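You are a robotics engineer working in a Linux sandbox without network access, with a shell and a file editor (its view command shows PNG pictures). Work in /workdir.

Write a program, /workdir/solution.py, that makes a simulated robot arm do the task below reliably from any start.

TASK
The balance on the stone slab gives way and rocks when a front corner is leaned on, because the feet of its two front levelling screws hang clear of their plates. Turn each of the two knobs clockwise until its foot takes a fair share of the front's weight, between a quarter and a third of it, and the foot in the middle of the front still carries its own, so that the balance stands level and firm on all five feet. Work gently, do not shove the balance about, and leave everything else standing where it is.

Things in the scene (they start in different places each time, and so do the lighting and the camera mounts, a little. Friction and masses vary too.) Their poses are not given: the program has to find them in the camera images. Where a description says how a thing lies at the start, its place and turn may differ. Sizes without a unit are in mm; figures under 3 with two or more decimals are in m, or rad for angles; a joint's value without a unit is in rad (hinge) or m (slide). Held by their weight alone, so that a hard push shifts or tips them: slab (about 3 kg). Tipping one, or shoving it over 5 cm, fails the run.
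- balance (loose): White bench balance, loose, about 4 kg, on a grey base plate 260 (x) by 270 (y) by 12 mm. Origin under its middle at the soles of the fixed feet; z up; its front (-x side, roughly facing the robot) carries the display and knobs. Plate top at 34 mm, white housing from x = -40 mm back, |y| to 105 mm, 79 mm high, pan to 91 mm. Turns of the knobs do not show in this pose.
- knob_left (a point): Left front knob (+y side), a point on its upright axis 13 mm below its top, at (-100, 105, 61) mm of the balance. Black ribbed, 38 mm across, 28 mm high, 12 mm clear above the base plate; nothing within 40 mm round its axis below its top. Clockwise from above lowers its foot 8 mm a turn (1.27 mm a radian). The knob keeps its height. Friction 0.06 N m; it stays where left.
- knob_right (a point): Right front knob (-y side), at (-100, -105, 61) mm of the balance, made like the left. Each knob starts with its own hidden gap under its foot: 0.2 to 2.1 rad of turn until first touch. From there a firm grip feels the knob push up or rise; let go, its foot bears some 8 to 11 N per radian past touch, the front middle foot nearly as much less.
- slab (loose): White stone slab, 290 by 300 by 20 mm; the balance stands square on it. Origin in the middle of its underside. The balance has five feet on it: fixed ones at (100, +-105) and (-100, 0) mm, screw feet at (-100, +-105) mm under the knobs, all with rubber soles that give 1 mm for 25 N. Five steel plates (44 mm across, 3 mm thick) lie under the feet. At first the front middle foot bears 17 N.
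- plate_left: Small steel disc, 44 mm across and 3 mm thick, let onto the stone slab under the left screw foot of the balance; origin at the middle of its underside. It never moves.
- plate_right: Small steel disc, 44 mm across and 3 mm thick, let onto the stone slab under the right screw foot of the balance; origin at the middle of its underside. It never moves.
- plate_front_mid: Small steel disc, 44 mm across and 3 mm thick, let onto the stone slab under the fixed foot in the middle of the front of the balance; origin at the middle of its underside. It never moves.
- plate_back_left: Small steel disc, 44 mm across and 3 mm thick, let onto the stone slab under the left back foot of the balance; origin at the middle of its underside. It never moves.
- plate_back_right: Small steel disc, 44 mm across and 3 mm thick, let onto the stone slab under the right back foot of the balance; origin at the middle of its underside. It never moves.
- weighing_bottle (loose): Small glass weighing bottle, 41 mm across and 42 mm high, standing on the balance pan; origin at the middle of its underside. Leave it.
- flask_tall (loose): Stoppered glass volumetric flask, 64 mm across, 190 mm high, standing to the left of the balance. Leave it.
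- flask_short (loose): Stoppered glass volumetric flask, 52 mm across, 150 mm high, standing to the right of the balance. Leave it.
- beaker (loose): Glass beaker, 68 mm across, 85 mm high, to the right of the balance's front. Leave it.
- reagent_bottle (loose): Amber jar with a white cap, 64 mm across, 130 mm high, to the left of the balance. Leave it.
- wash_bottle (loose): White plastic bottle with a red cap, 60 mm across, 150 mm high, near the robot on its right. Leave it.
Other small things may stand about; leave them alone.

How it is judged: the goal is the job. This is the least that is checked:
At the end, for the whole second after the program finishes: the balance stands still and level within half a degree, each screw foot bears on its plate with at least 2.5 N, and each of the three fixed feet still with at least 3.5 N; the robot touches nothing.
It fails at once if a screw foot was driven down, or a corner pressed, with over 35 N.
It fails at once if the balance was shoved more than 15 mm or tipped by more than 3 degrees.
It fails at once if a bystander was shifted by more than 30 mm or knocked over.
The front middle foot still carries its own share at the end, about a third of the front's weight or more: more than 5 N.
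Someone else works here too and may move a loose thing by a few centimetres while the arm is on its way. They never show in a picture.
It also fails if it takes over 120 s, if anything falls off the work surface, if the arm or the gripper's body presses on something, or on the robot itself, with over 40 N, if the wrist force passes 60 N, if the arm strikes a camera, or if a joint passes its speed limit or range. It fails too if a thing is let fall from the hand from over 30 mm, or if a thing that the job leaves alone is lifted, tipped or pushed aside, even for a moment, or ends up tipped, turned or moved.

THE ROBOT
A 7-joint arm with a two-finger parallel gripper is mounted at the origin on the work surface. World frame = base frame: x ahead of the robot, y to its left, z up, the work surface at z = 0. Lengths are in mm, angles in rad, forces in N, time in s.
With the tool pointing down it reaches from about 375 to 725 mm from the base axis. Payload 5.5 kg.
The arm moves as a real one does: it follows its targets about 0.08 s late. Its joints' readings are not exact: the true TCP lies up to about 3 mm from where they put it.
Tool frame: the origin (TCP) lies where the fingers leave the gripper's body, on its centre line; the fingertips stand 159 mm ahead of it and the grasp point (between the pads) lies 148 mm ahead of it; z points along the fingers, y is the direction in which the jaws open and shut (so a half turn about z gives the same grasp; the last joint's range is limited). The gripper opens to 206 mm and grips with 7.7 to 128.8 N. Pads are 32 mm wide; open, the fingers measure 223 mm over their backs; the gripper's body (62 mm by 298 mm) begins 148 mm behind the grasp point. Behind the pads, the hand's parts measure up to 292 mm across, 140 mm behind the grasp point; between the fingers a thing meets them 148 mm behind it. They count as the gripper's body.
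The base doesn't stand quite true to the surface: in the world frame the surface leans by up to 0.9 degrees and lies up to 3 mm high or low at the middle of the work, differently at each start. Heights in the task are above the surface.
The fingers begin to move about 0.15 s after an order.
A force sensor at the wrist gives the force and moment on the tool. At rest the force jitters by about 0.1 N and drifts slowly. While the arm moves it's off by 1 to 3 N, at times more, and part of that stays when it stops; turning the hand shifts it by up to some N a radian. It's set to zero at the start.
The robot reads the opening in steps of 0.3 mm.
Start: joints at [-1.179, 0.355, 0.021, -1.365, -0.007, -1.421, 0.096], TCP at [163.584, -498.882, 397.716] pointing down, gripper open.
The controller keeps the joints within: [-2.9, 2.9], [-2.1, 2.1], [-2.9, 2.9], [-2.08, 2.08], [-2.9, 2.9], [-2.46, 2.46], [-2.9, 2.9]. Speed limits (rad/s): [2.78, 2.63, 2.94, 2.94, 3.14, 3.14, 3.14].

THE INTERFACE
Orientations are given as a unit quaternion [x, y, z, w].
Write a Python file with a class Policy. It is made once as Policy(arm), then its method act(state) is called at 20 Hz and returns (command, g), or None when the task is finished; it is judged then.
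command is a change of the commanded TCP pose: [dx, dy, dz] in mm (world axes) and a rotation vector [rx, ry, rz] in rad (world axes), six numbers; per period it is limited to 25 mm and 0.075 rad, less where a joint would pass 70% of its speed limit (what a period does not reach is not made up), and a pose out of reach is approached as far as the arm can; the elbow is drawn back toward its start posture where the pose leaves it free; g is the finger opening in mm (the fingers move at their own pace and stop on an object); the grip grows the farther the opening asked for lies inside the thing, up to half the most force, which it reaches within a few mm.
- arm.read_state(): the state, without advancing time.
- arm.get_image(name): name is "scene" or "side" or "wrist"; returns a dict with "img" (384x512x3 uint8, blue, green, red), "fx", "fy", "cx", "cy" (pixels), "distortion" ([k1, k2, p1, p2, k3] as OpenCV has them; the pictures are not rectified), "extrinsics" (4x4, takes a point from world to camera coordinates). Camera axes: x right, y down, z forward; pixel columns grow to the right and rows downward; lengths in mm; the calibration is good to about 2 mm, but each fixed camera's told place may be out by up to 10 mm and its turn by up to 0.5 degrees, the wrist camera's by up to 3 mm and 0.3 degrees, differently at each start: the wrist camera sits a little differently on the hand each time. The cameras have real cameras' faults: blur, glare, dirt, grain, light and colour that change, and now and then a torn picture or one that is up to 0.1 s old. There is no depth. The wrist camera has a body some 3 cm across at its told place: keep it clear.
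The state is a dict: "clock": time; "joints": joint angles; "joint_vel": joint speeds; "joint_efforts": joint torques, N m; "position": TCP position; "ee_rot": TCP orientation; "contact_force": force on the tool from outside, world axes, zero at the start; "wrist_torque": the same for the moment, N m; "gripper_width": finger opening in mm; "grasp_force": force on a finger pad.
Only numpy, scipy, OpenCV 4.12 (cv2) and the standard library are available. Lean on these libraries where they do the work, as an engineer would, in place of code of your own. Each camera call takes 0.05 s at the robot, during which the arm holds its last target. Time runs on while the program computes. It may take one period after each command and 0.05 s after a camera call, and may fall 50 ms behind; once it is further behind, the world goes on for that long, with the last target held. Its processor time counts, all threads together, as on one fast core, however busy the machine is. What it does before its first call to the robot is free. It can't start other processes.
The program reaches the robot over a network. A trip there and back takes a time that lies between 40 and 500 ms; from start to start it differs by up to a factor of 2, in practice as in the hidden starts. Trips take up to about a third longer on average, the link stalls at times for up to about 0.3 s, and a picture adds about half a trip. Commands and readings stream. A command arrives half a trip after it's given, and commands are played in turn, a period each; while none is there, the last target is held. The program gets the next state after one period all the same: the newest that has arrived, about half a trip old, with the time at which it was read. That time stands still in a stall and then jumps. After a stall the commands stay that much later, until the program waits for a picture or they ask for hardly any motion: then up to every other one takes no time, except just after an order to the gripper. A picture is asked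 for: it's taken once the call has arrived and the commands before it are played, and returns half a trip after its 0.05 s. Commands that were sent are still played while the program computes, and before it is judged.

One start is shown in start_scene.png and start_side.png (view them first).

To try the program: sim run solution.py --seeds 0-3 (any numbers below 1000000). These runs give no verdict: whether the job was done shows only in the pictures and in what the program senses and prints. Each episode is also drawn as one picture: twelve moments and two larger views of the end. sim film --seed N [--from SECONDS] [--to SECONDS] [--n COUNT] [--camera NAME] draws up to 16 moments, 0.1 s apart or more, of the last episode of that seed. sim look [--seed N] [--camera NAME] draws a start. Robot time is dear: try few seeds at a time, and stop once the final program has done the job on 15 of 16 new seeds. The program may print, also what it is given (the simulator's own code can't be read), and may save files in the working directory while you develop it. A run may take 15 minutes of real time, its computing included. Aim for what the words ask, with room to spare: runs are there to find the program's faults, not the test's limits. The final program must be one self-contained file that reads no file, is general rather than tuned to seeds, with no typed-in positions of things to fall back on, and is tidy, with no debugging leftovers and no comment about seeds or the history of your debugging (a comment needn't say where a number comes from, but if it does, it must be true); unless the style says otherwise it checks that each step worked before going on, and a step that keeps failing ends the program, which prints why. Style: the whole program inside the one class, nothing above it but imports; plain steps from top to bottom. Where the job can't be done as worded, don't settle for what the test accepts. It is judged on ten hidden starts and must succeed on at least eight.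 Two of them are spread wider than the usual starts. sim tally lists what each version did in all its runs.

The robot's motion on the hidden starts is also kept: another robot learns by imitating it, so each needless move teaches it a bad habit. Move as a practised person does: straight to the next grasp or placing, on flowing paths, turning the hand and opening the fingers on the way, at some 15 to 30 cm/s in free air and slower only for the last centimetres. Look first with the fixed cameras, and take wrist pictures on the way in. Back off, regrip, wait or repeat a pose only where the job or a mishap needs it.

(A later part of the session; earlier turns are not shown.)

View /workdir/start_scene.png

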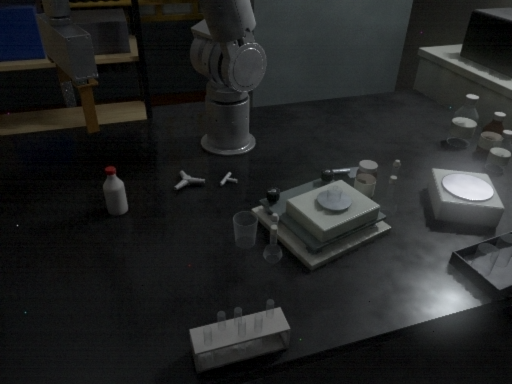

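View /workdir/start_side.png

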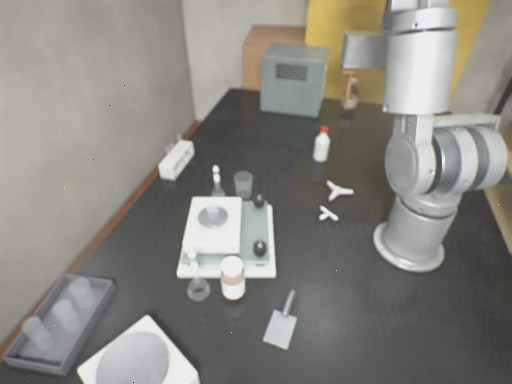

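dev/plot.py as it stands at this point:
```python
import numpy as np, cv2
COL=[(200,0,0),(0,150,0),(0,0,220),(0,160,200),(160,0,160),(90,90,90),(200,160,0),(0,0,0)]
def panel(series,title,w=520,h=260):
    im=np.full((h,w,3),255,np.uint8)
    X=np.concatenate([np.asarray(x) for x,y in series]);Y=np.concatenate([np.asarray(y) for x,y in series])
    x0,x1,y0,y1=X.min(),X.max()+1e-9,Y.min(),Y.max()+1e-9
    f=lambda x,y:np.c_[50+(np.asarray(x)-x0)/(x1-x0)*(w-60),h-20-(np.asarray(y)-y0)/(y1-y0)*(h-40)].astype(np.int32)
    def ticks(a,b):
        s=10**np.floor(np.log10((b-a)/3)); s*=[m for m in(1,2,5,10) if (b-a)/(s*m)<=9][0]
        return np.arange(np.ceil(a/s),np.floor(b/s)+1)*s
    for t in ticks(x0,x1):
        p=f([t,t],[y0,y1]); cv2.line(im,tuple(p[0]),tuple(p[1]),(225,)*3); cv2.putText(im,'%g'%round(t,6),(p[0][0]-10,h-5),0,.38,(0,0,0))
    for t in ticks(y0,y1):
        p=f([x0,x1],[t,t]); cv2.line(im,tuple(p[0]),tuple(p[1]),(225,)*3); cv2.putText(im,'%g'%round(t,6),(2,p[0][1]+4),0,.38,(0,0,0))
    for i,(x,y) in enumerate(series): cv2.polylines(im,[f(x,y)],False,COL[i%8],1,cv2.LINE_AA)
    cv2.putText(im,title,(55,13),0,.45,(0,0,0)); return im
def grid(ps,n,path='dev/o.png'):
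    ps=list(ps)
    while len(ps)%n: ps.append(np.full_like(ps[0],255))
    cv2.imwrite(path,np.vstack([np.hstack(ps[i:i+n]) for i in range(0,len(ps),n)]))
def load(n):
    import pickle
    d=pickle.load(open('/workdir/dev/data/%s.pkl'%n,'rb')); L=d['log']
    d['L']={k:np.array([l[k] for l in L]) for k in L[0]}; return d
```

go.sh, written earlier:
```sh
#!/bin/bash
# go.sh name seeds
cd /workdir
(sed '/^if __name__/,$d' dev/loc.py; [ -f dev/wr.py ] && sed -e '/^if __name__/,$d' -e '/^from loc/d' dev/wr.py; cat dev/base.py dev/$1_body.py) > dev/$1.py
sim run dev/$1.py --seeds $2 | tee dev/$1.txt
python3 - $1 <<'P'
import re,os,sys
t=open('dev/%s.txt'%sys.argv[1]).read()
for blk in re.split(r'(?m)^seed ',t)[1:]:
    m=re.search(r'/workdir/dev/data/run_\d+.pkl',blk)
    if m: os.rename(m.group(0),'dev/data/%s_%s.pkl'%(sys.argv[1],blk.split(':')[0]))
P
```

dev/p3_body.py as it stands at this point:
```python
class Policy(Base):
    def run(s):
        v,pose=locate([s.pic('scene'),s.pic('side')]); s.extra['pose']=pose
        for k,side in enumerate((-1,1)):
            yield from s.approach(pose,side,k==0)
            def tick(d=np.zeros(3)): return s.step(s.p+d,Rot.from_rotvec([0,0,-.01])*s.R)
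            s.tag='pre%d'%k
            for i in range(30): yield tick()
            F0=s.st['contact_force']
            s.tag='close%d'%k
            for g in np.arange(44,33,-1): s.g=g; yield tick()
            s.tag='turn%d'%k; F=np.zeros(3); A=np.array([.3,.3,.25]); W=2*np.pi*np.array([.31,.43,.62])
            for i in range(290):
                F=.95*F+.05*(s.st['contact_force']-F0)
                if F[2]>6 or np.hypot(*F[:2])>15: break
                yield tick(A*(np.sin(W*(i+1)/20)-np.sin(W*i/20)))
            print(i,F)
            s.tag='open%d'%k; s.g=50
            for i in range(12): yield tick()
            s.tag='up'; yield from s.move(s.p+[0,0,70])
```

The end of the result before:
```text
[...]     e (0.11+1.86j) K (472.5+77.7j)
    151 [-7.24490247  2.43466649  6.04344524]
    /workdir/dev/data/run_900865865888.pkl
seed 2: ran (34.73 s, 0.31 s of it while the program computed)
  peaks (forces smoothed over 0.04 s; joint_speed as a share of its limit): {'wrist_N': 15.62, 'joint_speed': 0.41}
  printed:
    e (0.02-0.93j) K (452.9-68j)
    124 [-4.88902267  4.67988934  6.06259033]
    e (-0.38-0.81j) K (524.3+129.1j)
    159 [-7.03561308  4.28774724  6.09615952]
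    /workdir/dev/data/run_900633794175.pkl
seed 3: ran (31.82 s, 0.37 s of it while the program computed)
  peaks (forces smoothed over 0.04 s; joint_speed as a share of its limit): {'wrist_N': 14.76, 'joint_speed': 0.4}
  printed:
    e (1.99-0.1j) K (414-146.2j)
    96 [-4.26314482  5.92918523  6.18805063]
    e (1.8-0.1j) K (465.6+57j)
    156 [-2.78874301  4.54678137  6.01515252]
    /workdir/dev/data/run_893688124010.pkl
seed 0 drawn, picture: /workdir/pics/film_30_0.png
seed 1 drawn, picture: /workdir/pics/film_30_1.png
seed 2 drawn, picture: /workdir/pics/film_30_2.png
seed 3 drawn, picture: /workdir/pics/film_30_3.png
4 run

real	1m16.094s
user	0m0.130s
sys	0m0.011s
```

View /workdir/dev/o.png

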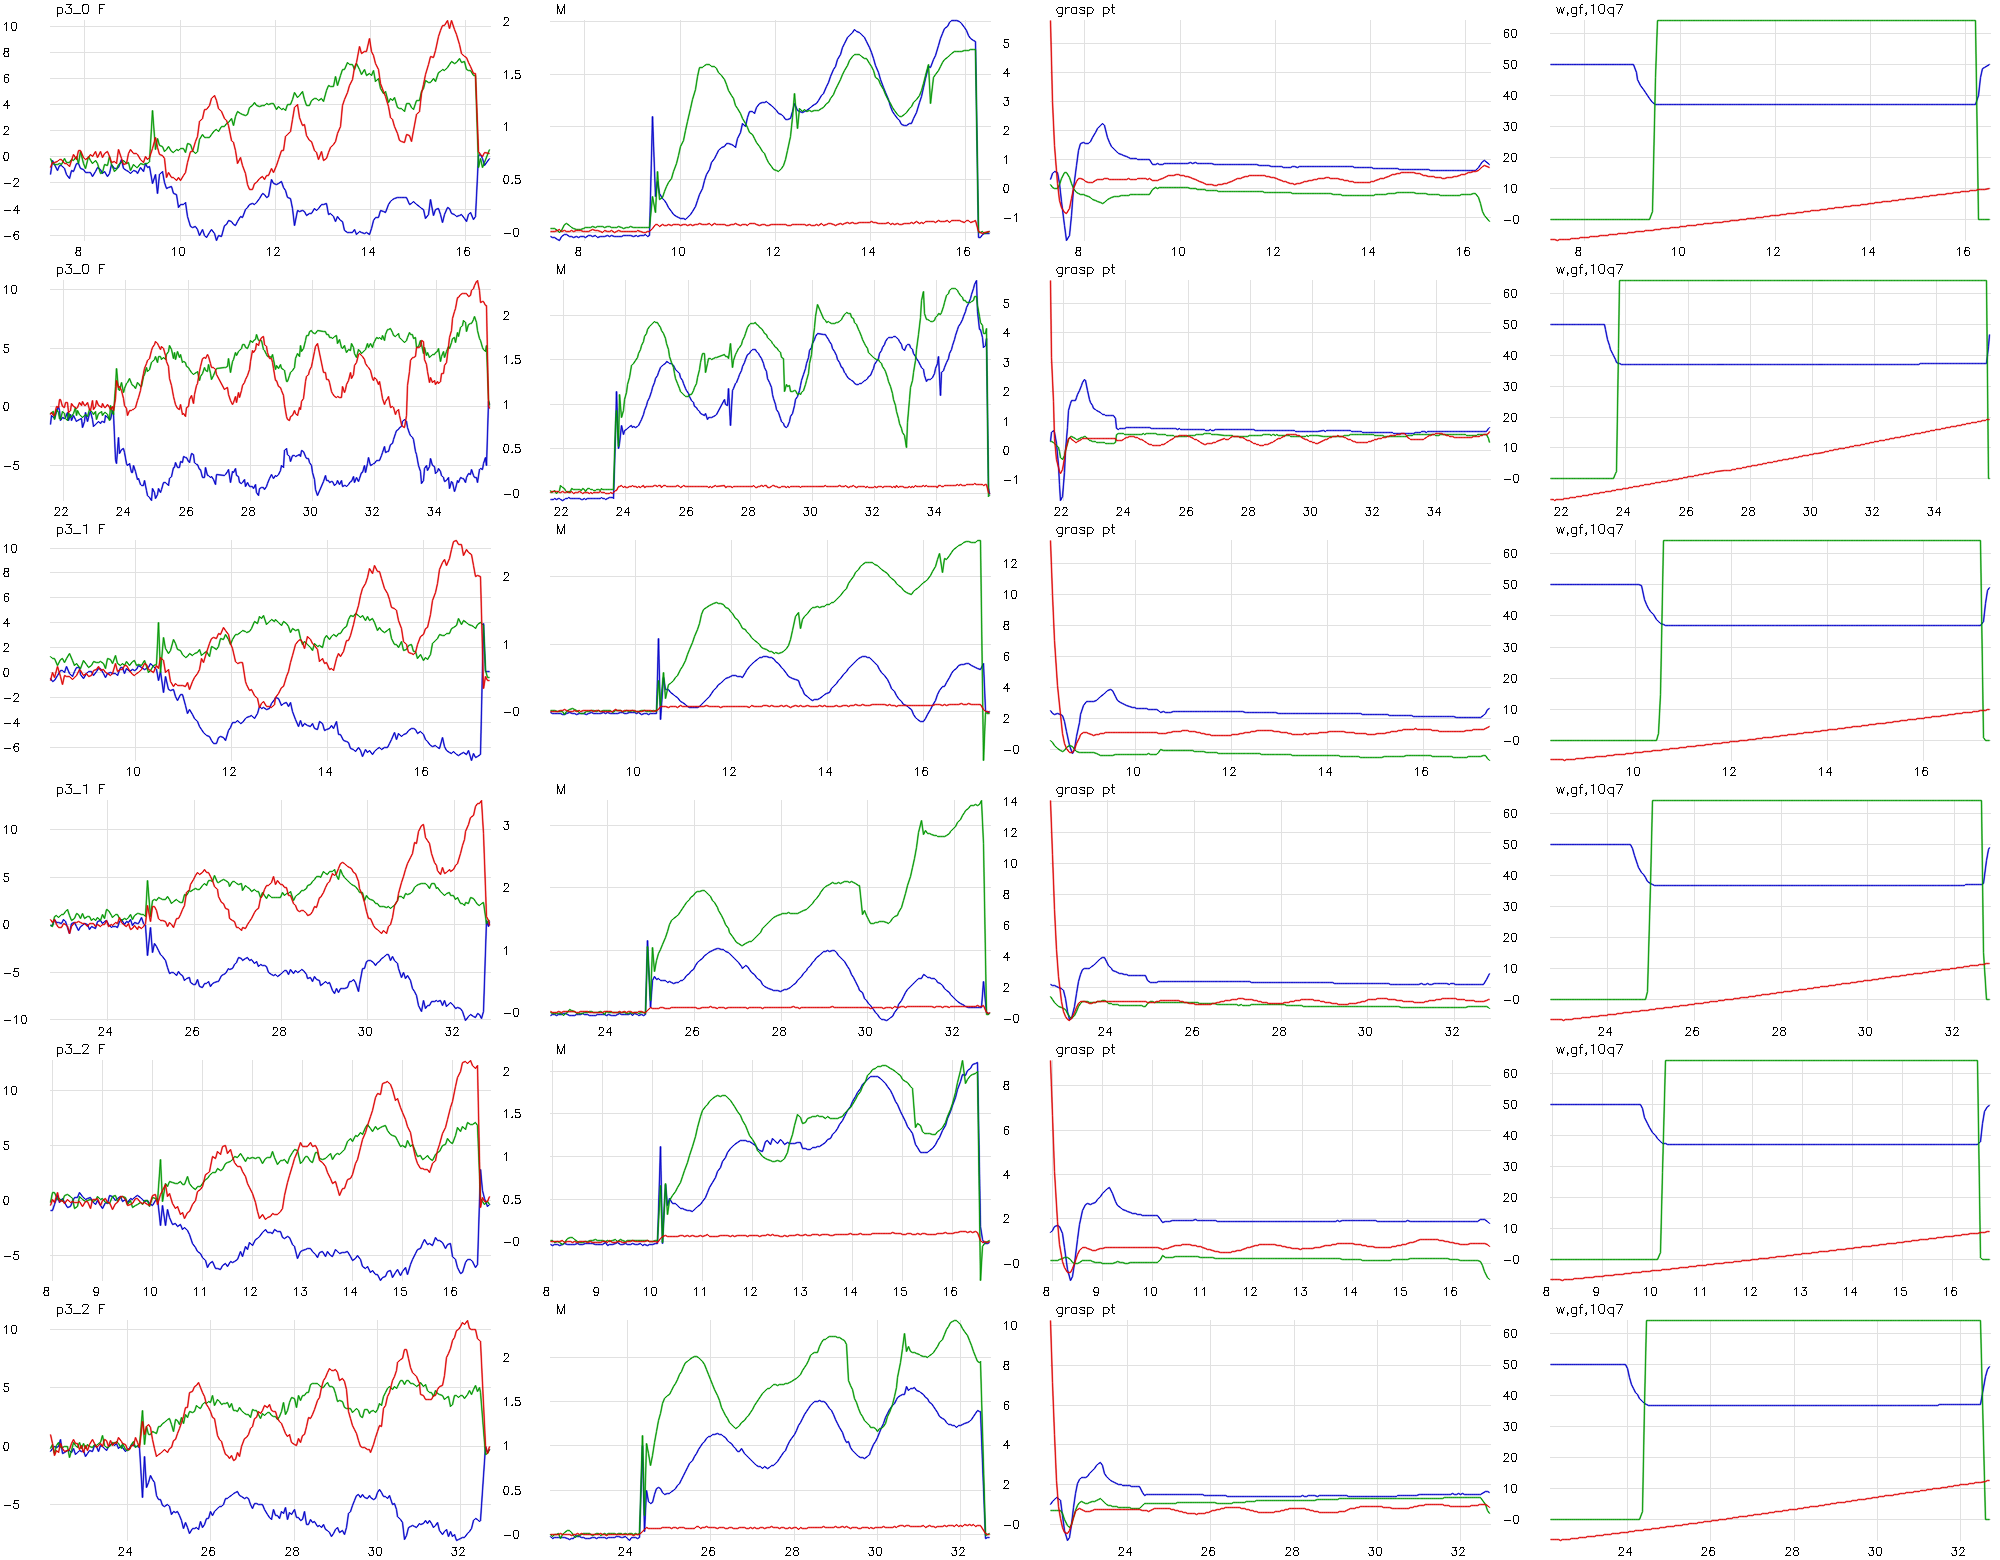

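```bash
cd /workdir; cat > dev/fit.py <<'E'
import sys; sys.path.insert(0,'dev')
from plot import *
from scipy.spatial.transform import Rotation as Rot
from scipy import optimize, ndimage
np.set_printoptions(precision=4,suppress=True,linewidth=200)
def seg(n,k,sig=1.5):
    d=load(n); L=d['L']; yaw=d['extra']['pose'][2]; side=(-1,1)[k]
    _,iu=np.unique(L['clock'],return_index=True); L={a:b[iu] for a,b in L.items()}
    tg=np.array([t.endswith(str(k)) for t in L['tag']]); g=np.where(tg&(L['grasp_force']>55))[0]
    stop=np.where(L['tag']=='hold%d'%k)[0]
    i0=g[0]; m=g[3:-1]
    if len(stop): m=m[m<stop[0]]
    pre=np.arange(i0-20,i0-6)
    R=Rot.from_quat(L['ee_rot']).as_matrix(); G=L['position']+148*R[:,:,2]
    th=-np.unwrap(np.arctan2(R[:,1,0],R[:,0,0]))
    B=Rot.from_euler('z',yaw).as_matrix()
    F=(L['contact_force']-L['contact_force'][pre].mean(0))@B; M=(L['wrist_torque']-L['wrist_torque'][pre].mean(0))@B
    f=lambda a:ndimage.gaussian_filter1d(a[m],sig,axis=0,mode='nearest')
    return dict(t=L['clock'][m]-L['clock'][i0],th=th[m]-th[i0],z=f(G[:,2]-G[i0-2,2]),F=f(F),M=f(M),side=side,G=f(G-G[i0-2]),q=L['joints'][m],w=L['gripper_width'][m],ax=f(R[:,:,2]@B))
if __name__=='__main__':
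  ps=[]
  S=[seg('p3_%d'%s,k) for s in range(4) for k in (0,1)]
  for D in S:
    F,M=D['F'],D['M']
    print('lever',np.linalg.lstsq(np.c_[F[:,1],F[:,2],np.ones(len(F))],M[:,0],rcond=None)[0],np.linalg.lstsq(np.c_[-F[:,0],F[:,2],np.ones(len(F))],M[:,1],rcond=None)[0])
  def model(x,D,y):
    cb,cs,cg,d,km=x; F,M=D['F'],D['M']
    # moment on the tool about the sole level under the knob
    mx=M[:,0]-d*F[:,1]; my=M[:,1]+d*F[:,0]
    hf=-cb*F[:,2]+km*(-D['side']*mx/.21 - my/.2)/25
    ft=np.maximum(0,1.27*(D['th']-y[0])-hf)/(cb+cs)
    return hf+cb*ft-cg*F[:,2]+y[1]+y[2]*D['th'],ft,hf
  for ks in ([0,2,4,6],[1,3,5,7]):
    SS=[S[i] for i in ks]
    def res(v): return np.concatenate([model(v[:5],D,v[5+3*i:8+3*i])[0]-D['z'] for i,D in enumerate(SS)])
    r=optimize.least_squares(res,np.r_[.06,.05,0,.33,1,np.concatenate([[D['th'][-1]-.7,0,0] for D in SS])])
    print(r.x[:5],r.x[5:].reshape(-1,3),r.fun.std())
    for i,D in enumerate(SS):
        z,ft,hf=model(r.x[:5],D,r.x[5+3*i:8+3*i])
        ps+=[panel([(D['th'],D['z']),(D['th'],z),(D['th'],D['z']-hf+r.x[2]*D['F'][:,2])],'z, model, excess'),panel([(D['th'],D['M'][:,2]),(D['th'],.06+ft*.003)],'Mz')]
  grid(ps,4)
E
python3 dev/fit.py
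```

View /workdir/dev/o.png

```text
lever [ 0.2573 -0.0003 -0.0352] [0.1817 0.0566 0.4457]
lever [0.2276 0.0192 0.1279] [0.1663 0.0629 0.721 ]
lever [ 0.264   0.0064 -0.0682] [0.2805 0.0398 0.1746]
lever [ 0.2818 -0.0085 -0.1042] [ 0.3525  0.0055 -0.1137]
lever [ 0.2846 -0.0038  0.0221] [0.2619 0.0174 0.1466]
lever [ 0.2983 -0.0056  0.0505] [0.2992 0.0051 0.0153]
lever [0.3178 0.0106 0.0323] [ 0.2745 -0.0057  0.0582]
lever [0.3434 0.0071 0.1144] [ 0.3318 -0.0243 -0.0845]
[   0.0521    0.0376    0.0113 1676.0149    0.    ] [[ 0.6455  0.0749 -0.0569]
 [ 0.5435  0.0263 -0.0807]
 [ 0.4633  0.0796 -0.0265]
 [ 0.394   0.0499  0.0331]] 0.008655312855953884
[0.0558 0.052  0.0054 0.535  0.1884] [[ 1.776   0.0605  0.0206]
 [ 1.0967  0.075   0.0697]
 [ 0.8752 -0.0056  0.033 ]
 [ 0.9165  0.0087  0.0119]] 0.012219414906323323
```

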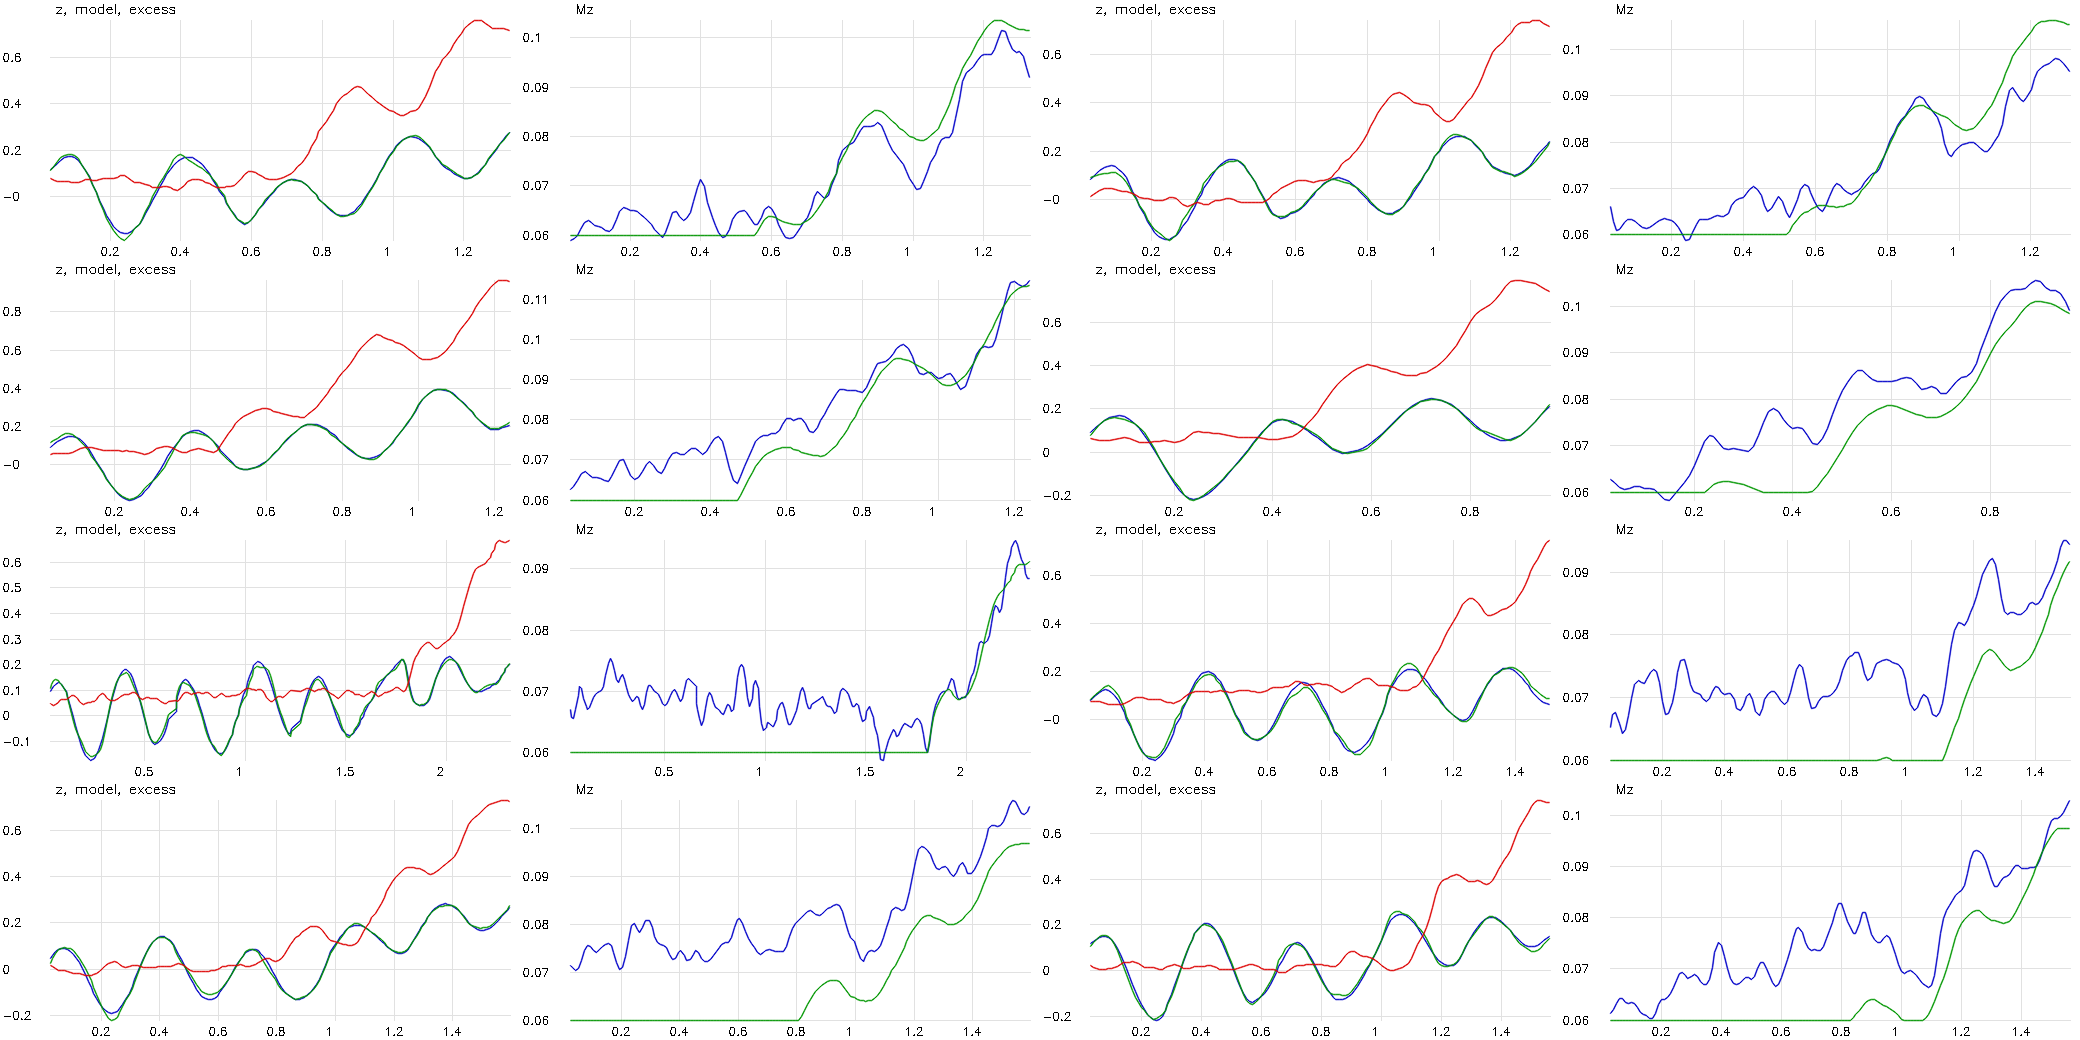

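```bash
cd /workdir; sed -e 's/A=np.array(\[.3,.3,.25\]); W=2\*np.pi\*np.array(\[.31,.43,.62\])/A=np.array([0,0,.7]); W=2*np.pi*np.array([.31,.43,.6])/' -e 's/F=.95\*F+.05/F=.97*F+.03/' -e 's/range(290)/range(420)/' -e 's/-.01\]/-.007]/' -e 's/F\[2\]>6/F[2]>(5 if k==0 else 7)/' dev/p3_body.py > dev/p4_body.py; dev/go.sh p4 1-4 | grep -v drawn
cat > dev/fit2.py <<'E'
from fit import *
def model(x,D):
    cb,cs,cg,kl,tau,th0,z0,sl=x; F=D['F']+tau*np.gradient(D['F'],D['t'],axis=0)
    hf=-cb*F[:,2]+kl*(-.0122*F[:,0]+.0116*D['side']*F[:,1])
    ft=np.maximum(0,1.27*(D['th']-th0)-hf)/(cb+cs)
    return hf+cb*ft-cg*F[:,2]+z0+sl*D['th'],ft,hf
ps=[]
for n in sys.argv[1:]:
  for k in (0,1):
    D=seg(n,k,1.)
    r=optimize.least_squares(lambda x:np.r_[model(x,D)[0]-D['z'],(x[3]-1)*.1],[.06,.05,0,1,0,D['th'][-1]-.8,0,0],loss='soft_l1',f_scale=.02)
    x=r.x; print(n,k,x,'rms %.3f  r %.3f N/rad %.1f'%(r.fun.std(),x[0]/(x[0]+x[1]),1.27/(x[0]+x[1])))
    z,ft,hf=model(x,D)
    ps+=[panel([(D['th'],D['z']),(D['th'],z),(D['th'],D['z']-hf+x[2]*D['F'][:,2]),(D['th'],5*(D['z']-z))],'z, model, excess, 5res',w=660),panel([(D['th'],D['F'][:,i]) for i in range(3)],'F',w=660),panel([(D['th'],D['M'][:,2]),(D['th'],.06+ft*.003)],'Mz',w=660)]
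grid(ps[:18],3)
E
python3 dev/fit2.py p4_1 p4_2 p4_3 p4_4
```

View /workdir/dev/o.png

```text
seed 1: ran (42.98 s, 0.25 s of it while the program computed)
  peaks (forces smoothed over 0.04 s; joint_speed as a share of its limit): {'wrist_N': 14.94, 'joint_speed': 0.39}
  printed:
    e (0.26+1.9j) K (524.8-125.3j)
    200 [-2.10293021  4.97959635  5.04800208]
    e (0.13+1.9j) K (472.5+77.7j)
    245 [-5.79497878  5.1881571   7.02000409]
    /workdir/dev/data/run_54652489968.pkl
seed 2: ran (40.84 s, 0.18 s of it while the program computed)
  peaks (forces smoothed over 0.04 s; joint_speed as a share of its limit): {'wrist_N': 15.82, 'joint_speed': 0.41}
  printed:
    e (0.01-0.91j) K (452.9-68j)
    170 [-2.18790576  6.02530645  5.0458805 ]
    e (-0.4-0.86j) K (524.3+129.2j)
    237 [-5.2333412   5.82329675  7.04634048]
    /workdir/dev/data/run_54366891899.pkl
seed 3: ran (31.1 s, 0.4 s of it while the program computed)
  peaks (forces smoothed over 0.04 s; joint_speed as a share of its limit): {'wrist_N': 18.47, 'joint_speed': 0.4}
  printed:
    e (1.99-0.1j) K (414-146.2j)
    70 [-1.0319776   4.6186873   5.05551759]
    e (1.79-0.11j) K (465.4+56.9j)
    167 [-4.2487953   5.24395388  7.13551255]
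    /workdir/dev/data/run_37094413811.pkl
seed 4: ran (42.02 s, 0.34 s of it while the program computed)
  peaks (forces smoothed over 0.04 s; joint_speed as a share of its limit): {'wrist_N': 14.97, 'joint_speed': 0.39}
  printed:
    e (1.5-0.22j) K (466.1-100j)
    236 [-0.20884927 -5.36683238  5.10510707]
    e (1.96-0.19j) K (593.9+66.8j)
    202 [-2.20768927 -5.45292449  7.03587943]
    /workdir/dev/data/run_54012301549.pkl
4 run
p4_1 0 [ 0.0552  0.0349  0.0112  0.9301 -0.004   0.5519  0.0456 -0.1208] rms 0.010  r 0.612 N/rad 14.1
p4_1 1 [ 0.0702  0.1017 -0.0091  0.9128 -0.001   1.1343  0.0268  0.1035] rms 0.010  r 0.408 N/rad 7.4
p4_2 0 [ 0.0606  0.0531  0.0052  0.962  -0.004   0.4827  0.0595  0.0329] rms 0.008  r 0.533 N/rad 11.2
p4_2 1 [ 0.0501  0.0429  0.0095  0.6556 -0.0019  0.8844 -0.0043  0.014 ] rms 0.009  r 0.539 N/rad 13.7
p4_3 0 [-0.0221  0.0281  0.1349  1.     -0.0157 -0.0393  0.579   3.8893] rms 0.053  r -3.686 N/rad 211.7
p4_3 1 [-0.0742  0.2002  0.1381 -2.3967  0.0249  0.6617 -0.1609  0.9678] rms 0.057  r -0.588 N/rad 10.1
p4_4 0 [ 0.0551  0.0389  0.0105  0.8962 -0.0019  0.9038 -0.0028 -0.0552] rms 0.010  r 0.586 N/rad 13.5
p4_4 1 [0.0567 0.059  0.0043 0.533  0.0002 0.5462 0.0029 0.0899] rms 0.009  r 0.490 N/rad 11.0
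```

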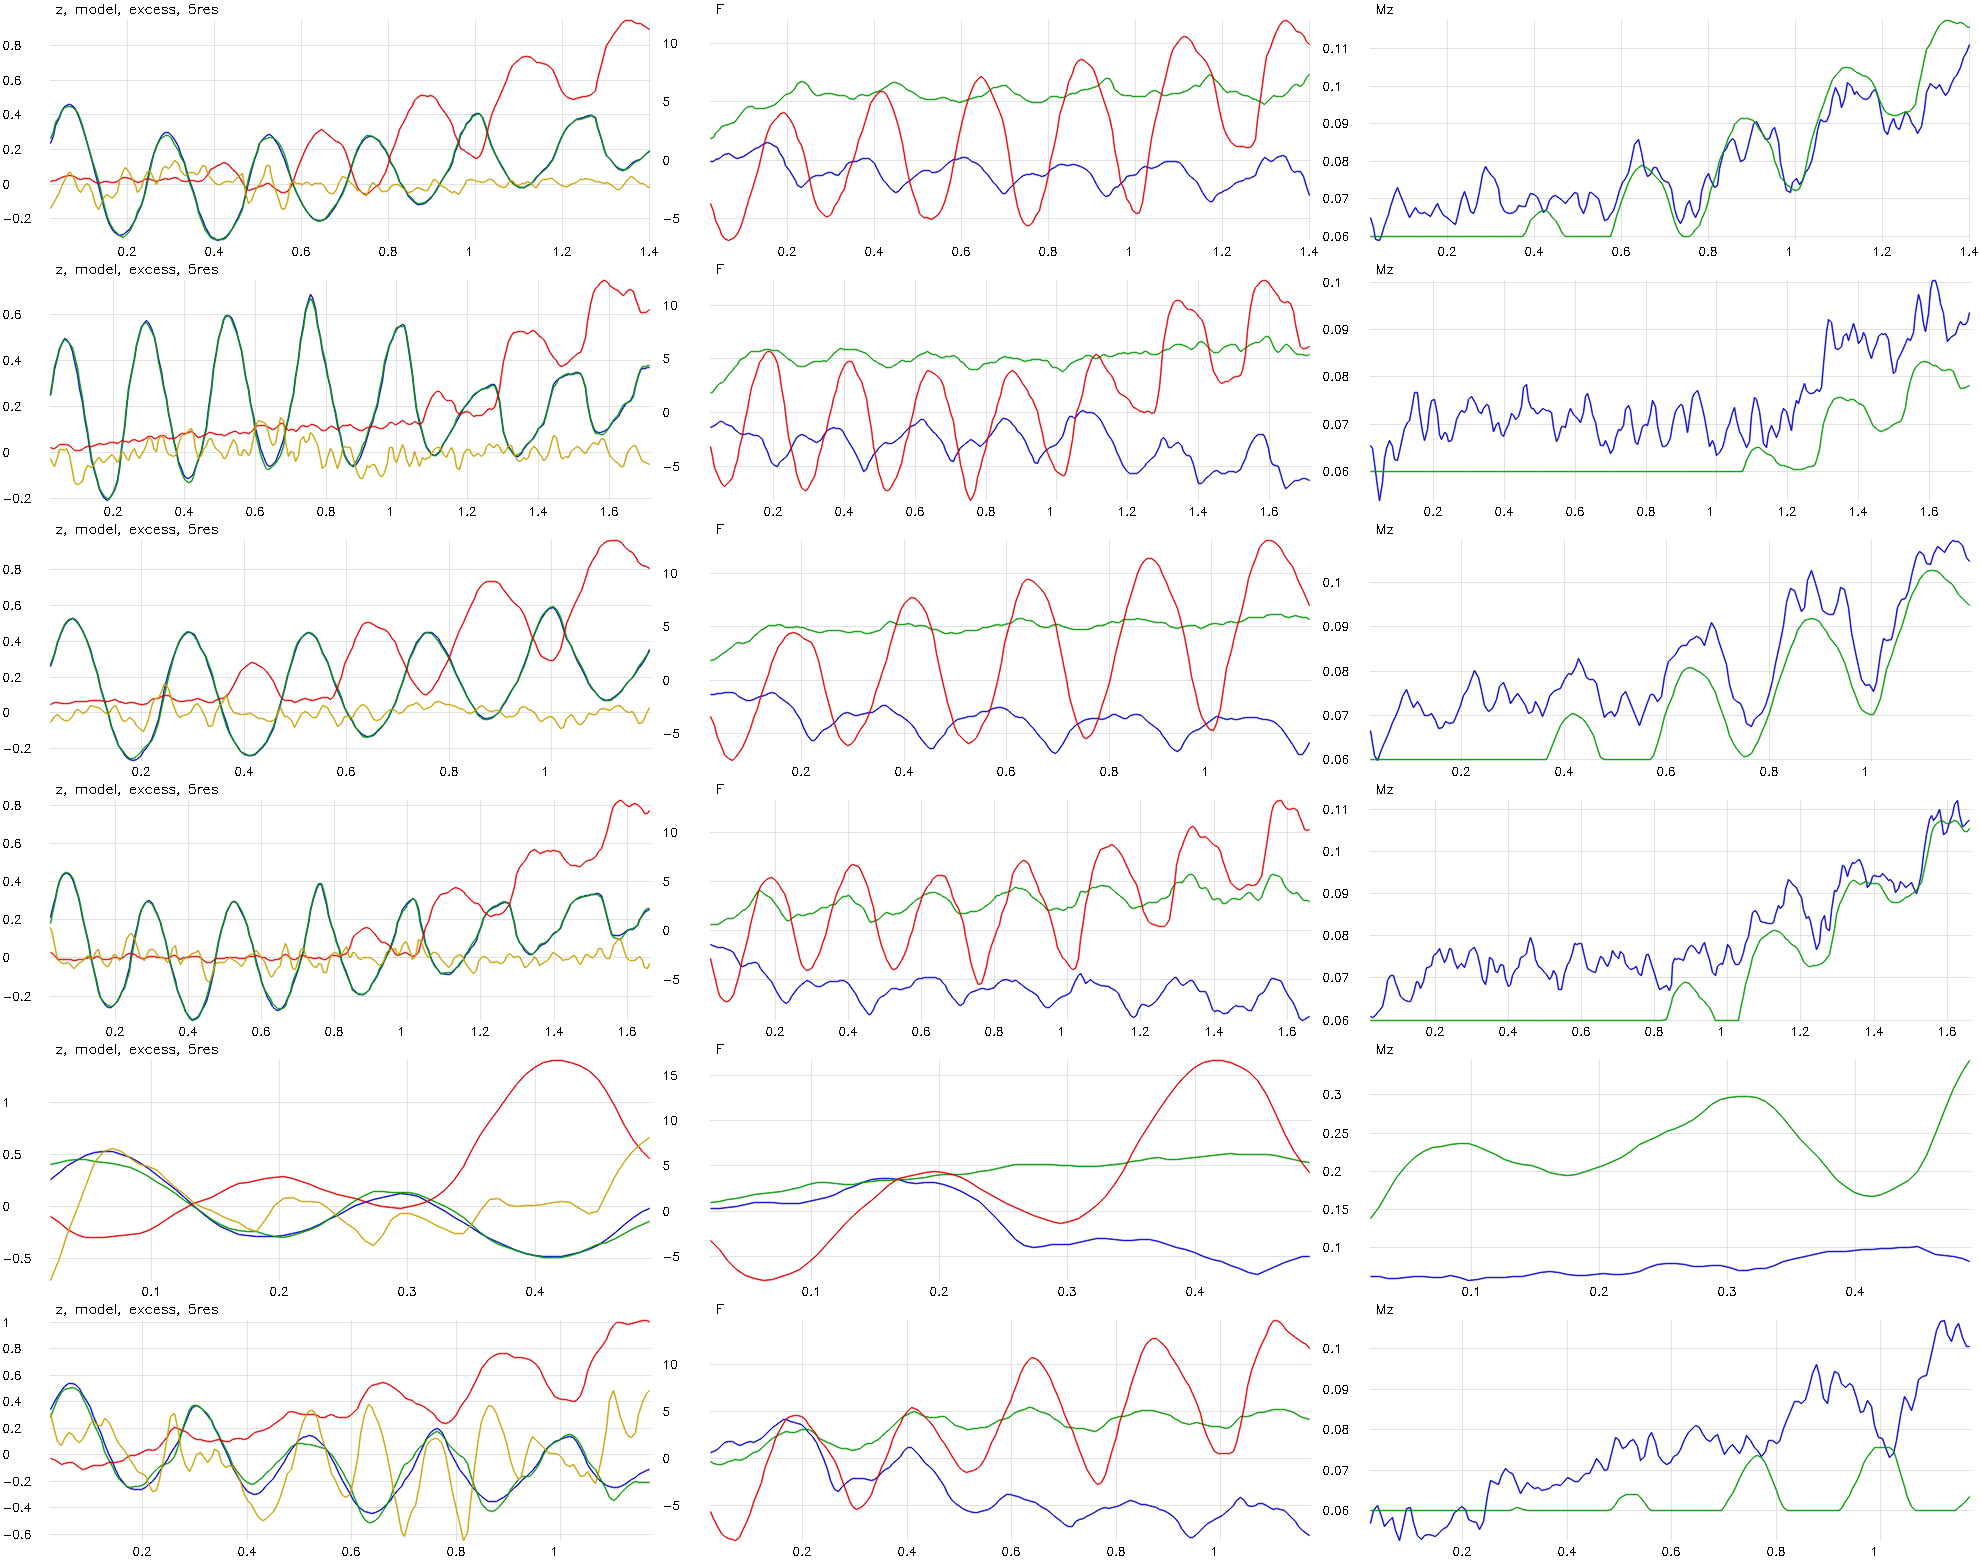

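```bash
cd /workdir; cat > dev/fit3.py <<'E'
from fit import *
def model(x,y,D):
    cb,cs,cg,kl,cr=x; th0,z0,sl,s2=y; F=D['F']
    hf=-cb*F[:,2]+kl*(-.0122*F[:,0]+.0116*D['side']*F[:,1])
    ft=np.maximum(0,1.27*(D['th']-th0)-hf)/(cb+cs)
    creep=np.cumsum(F[:,2]*np.gradient(D['t']))
    return hf+cb*ft-cg*F[:,2]+z0+sl*D['th']+s2*(D['q'][:,2]-D['q'][0,2])-cr*creep,ft,hf
ps=[]
for k in (0,1):
    N=['p4_1','p4_2','p4_3','p4_4','p3_0','p3_1','p3_2','p3_3','p2_0','p2_1']
    SS=[seg(n,k,1.) for n in N]
    x0=np.array([.058,.045,.005,.9,0]); Y=[]
    for D in SS:
        Y.append(min((optimize.least_squares(lambda y:np.r_[model(x0,y,D)[0]-D['z'],y[2:]*.1],[t,0,0,0]) for t in np.arange(0,D['th'][-1],.2)),key=lambda r:r.cost).x)
    r=optimize.least_squares(lambda v:np.concatenate([np.r_[model(v[:5],v[5+4*i:9+4*i],D)[0]-D['z'],v[7+4*i:9+4*i]*[.3,.05]] for i,D in enumerate(SS)]),np.r_[x0,np.ravel(Y)],loss='soft_l1',f_scale=.02)
    x=r.x[:5]; print(k,x,'rms %.3f  r %.3f N/rad %.1f'%(r.fun.std(),x[0]/(x[0]+x[1]),1.27/(x[0]+x[1])))
    for n,D,y in zip(N,SS,r.x[5:].reshape(-1,4)):
        z,ft,hf=model(x,y,D); print(n,y,(z-D['z']).std().round(3),np.linalg.lstsq(np.c_[ft,np.ones(len(ft)),D['th']],D['M'][:,2],rcond=None)[0])
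        ps+=[panel([(D['th'],D['z']),(D['th'],z),(D['th'],D['z']-hf+x[2]*D['F'][:,2]),(D['th'],5*(D['z']-z))],n+' z, model, excess, 5res',w=500)]
grid(ps,4)
E
python3 dev/fit3.py
```

View /workdir/dev/o.png

```text
0 [ 0.0569  0.0416  0.0091  0.7616 -0.0005] rms 0.010  r 0.578 N/rad 12.9
p4_1 [ 0.5445  0.0377 -0.0782  0.1994] 0.011 [0.002  0.0669 0.0018]
p4_2 [ 0.4827  0.0535 -0.0759 -0.6096] 0.008 [ 0.0024  0.0714 -0.0008]
p4_3 [ 0.3992  0.0358  0.0447 -0.0256] 0.01 [0.002  0.0578 0.0502]
p4_4 [ 0.9    -0.0153 -0.0637 -0.2316] 0.009 [ 0.0025  0.0593 -0.0086]
p3_0 [ 0.6505  0.0693 -0.0707 -0.1852] 0.012 [ 0.003   0.0644 -0.0059]
p3_1 [ 0.5363  0.034  -0.0644  0.2782] 0.01 [0.002  0.063  0.0034]
p3_2 [ 0.4688  0.0703 -0.0689 -0.3663] 0.009 [0.0021 0.0665 0.0074]
p3_3 [ 0.3929  0.0455  0.0117 -0.1305] 0.008 [0.0015 0.0607 0.0256]
p2_0 [ 0.6896  0.0683 -0.0623 -0.2382] 0.011 [-0.0039  0.0122  0.0988]
p2_1 [ 0.5994  0.0626 -0.0728 -0.025 ] 0.013 [-0.0051  0.0095  0.1195]
1 [0.0524 0.0466 0.0079 0.6716 0.0006] rms 0.011  r 0.530 N/rad 12.8
p4_1 [ 1.1043  0.023  -0.0036 -1.0542] 0.008 [0.002  0.0689 0.0017]
p4_2 [ 0.8881 -0.0024  0.0472  0.2783] 0.009 [0.002  0.0697 0.004 ]
p4_3 [0.8081 0.026  0.0251 0.7128] 0.01 [0.0015 0.0568 0.0254]
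p4_4 [ 0.5555  0.0028  0.0498 -0.303 ] 0.01 [ 0.002   0.0618 -0.002 ]
p3_0 [ 1.7702  0.0519  0.0015 -0.3919] 0.013 [ 0.0026  0.0713 -0.0042]
p3_1 [ 1.052   0.0592 -0.0488 -1.2333] 0.011 [0.002  0.07   0.0023]
p3_2 [ 0.8724 -0.0052  0.0244 -0.1285] 0.011 [ 0.0022  0.0754 -0.0004]
p3_3 [0.9207 0.0225 0.0628 0.6801] 0.011 [0.0015 0.0642 0.0104]
p2_0 [ 1.8983  0.0007 -0.0006 -0.0854] 0.013 [0.001  0.0357 0.0169]
p2_1 [ 1.2096  0.0528 -0.0492 -0.8583] 0.012 [-0.0019  0.0185  0.0528]
```

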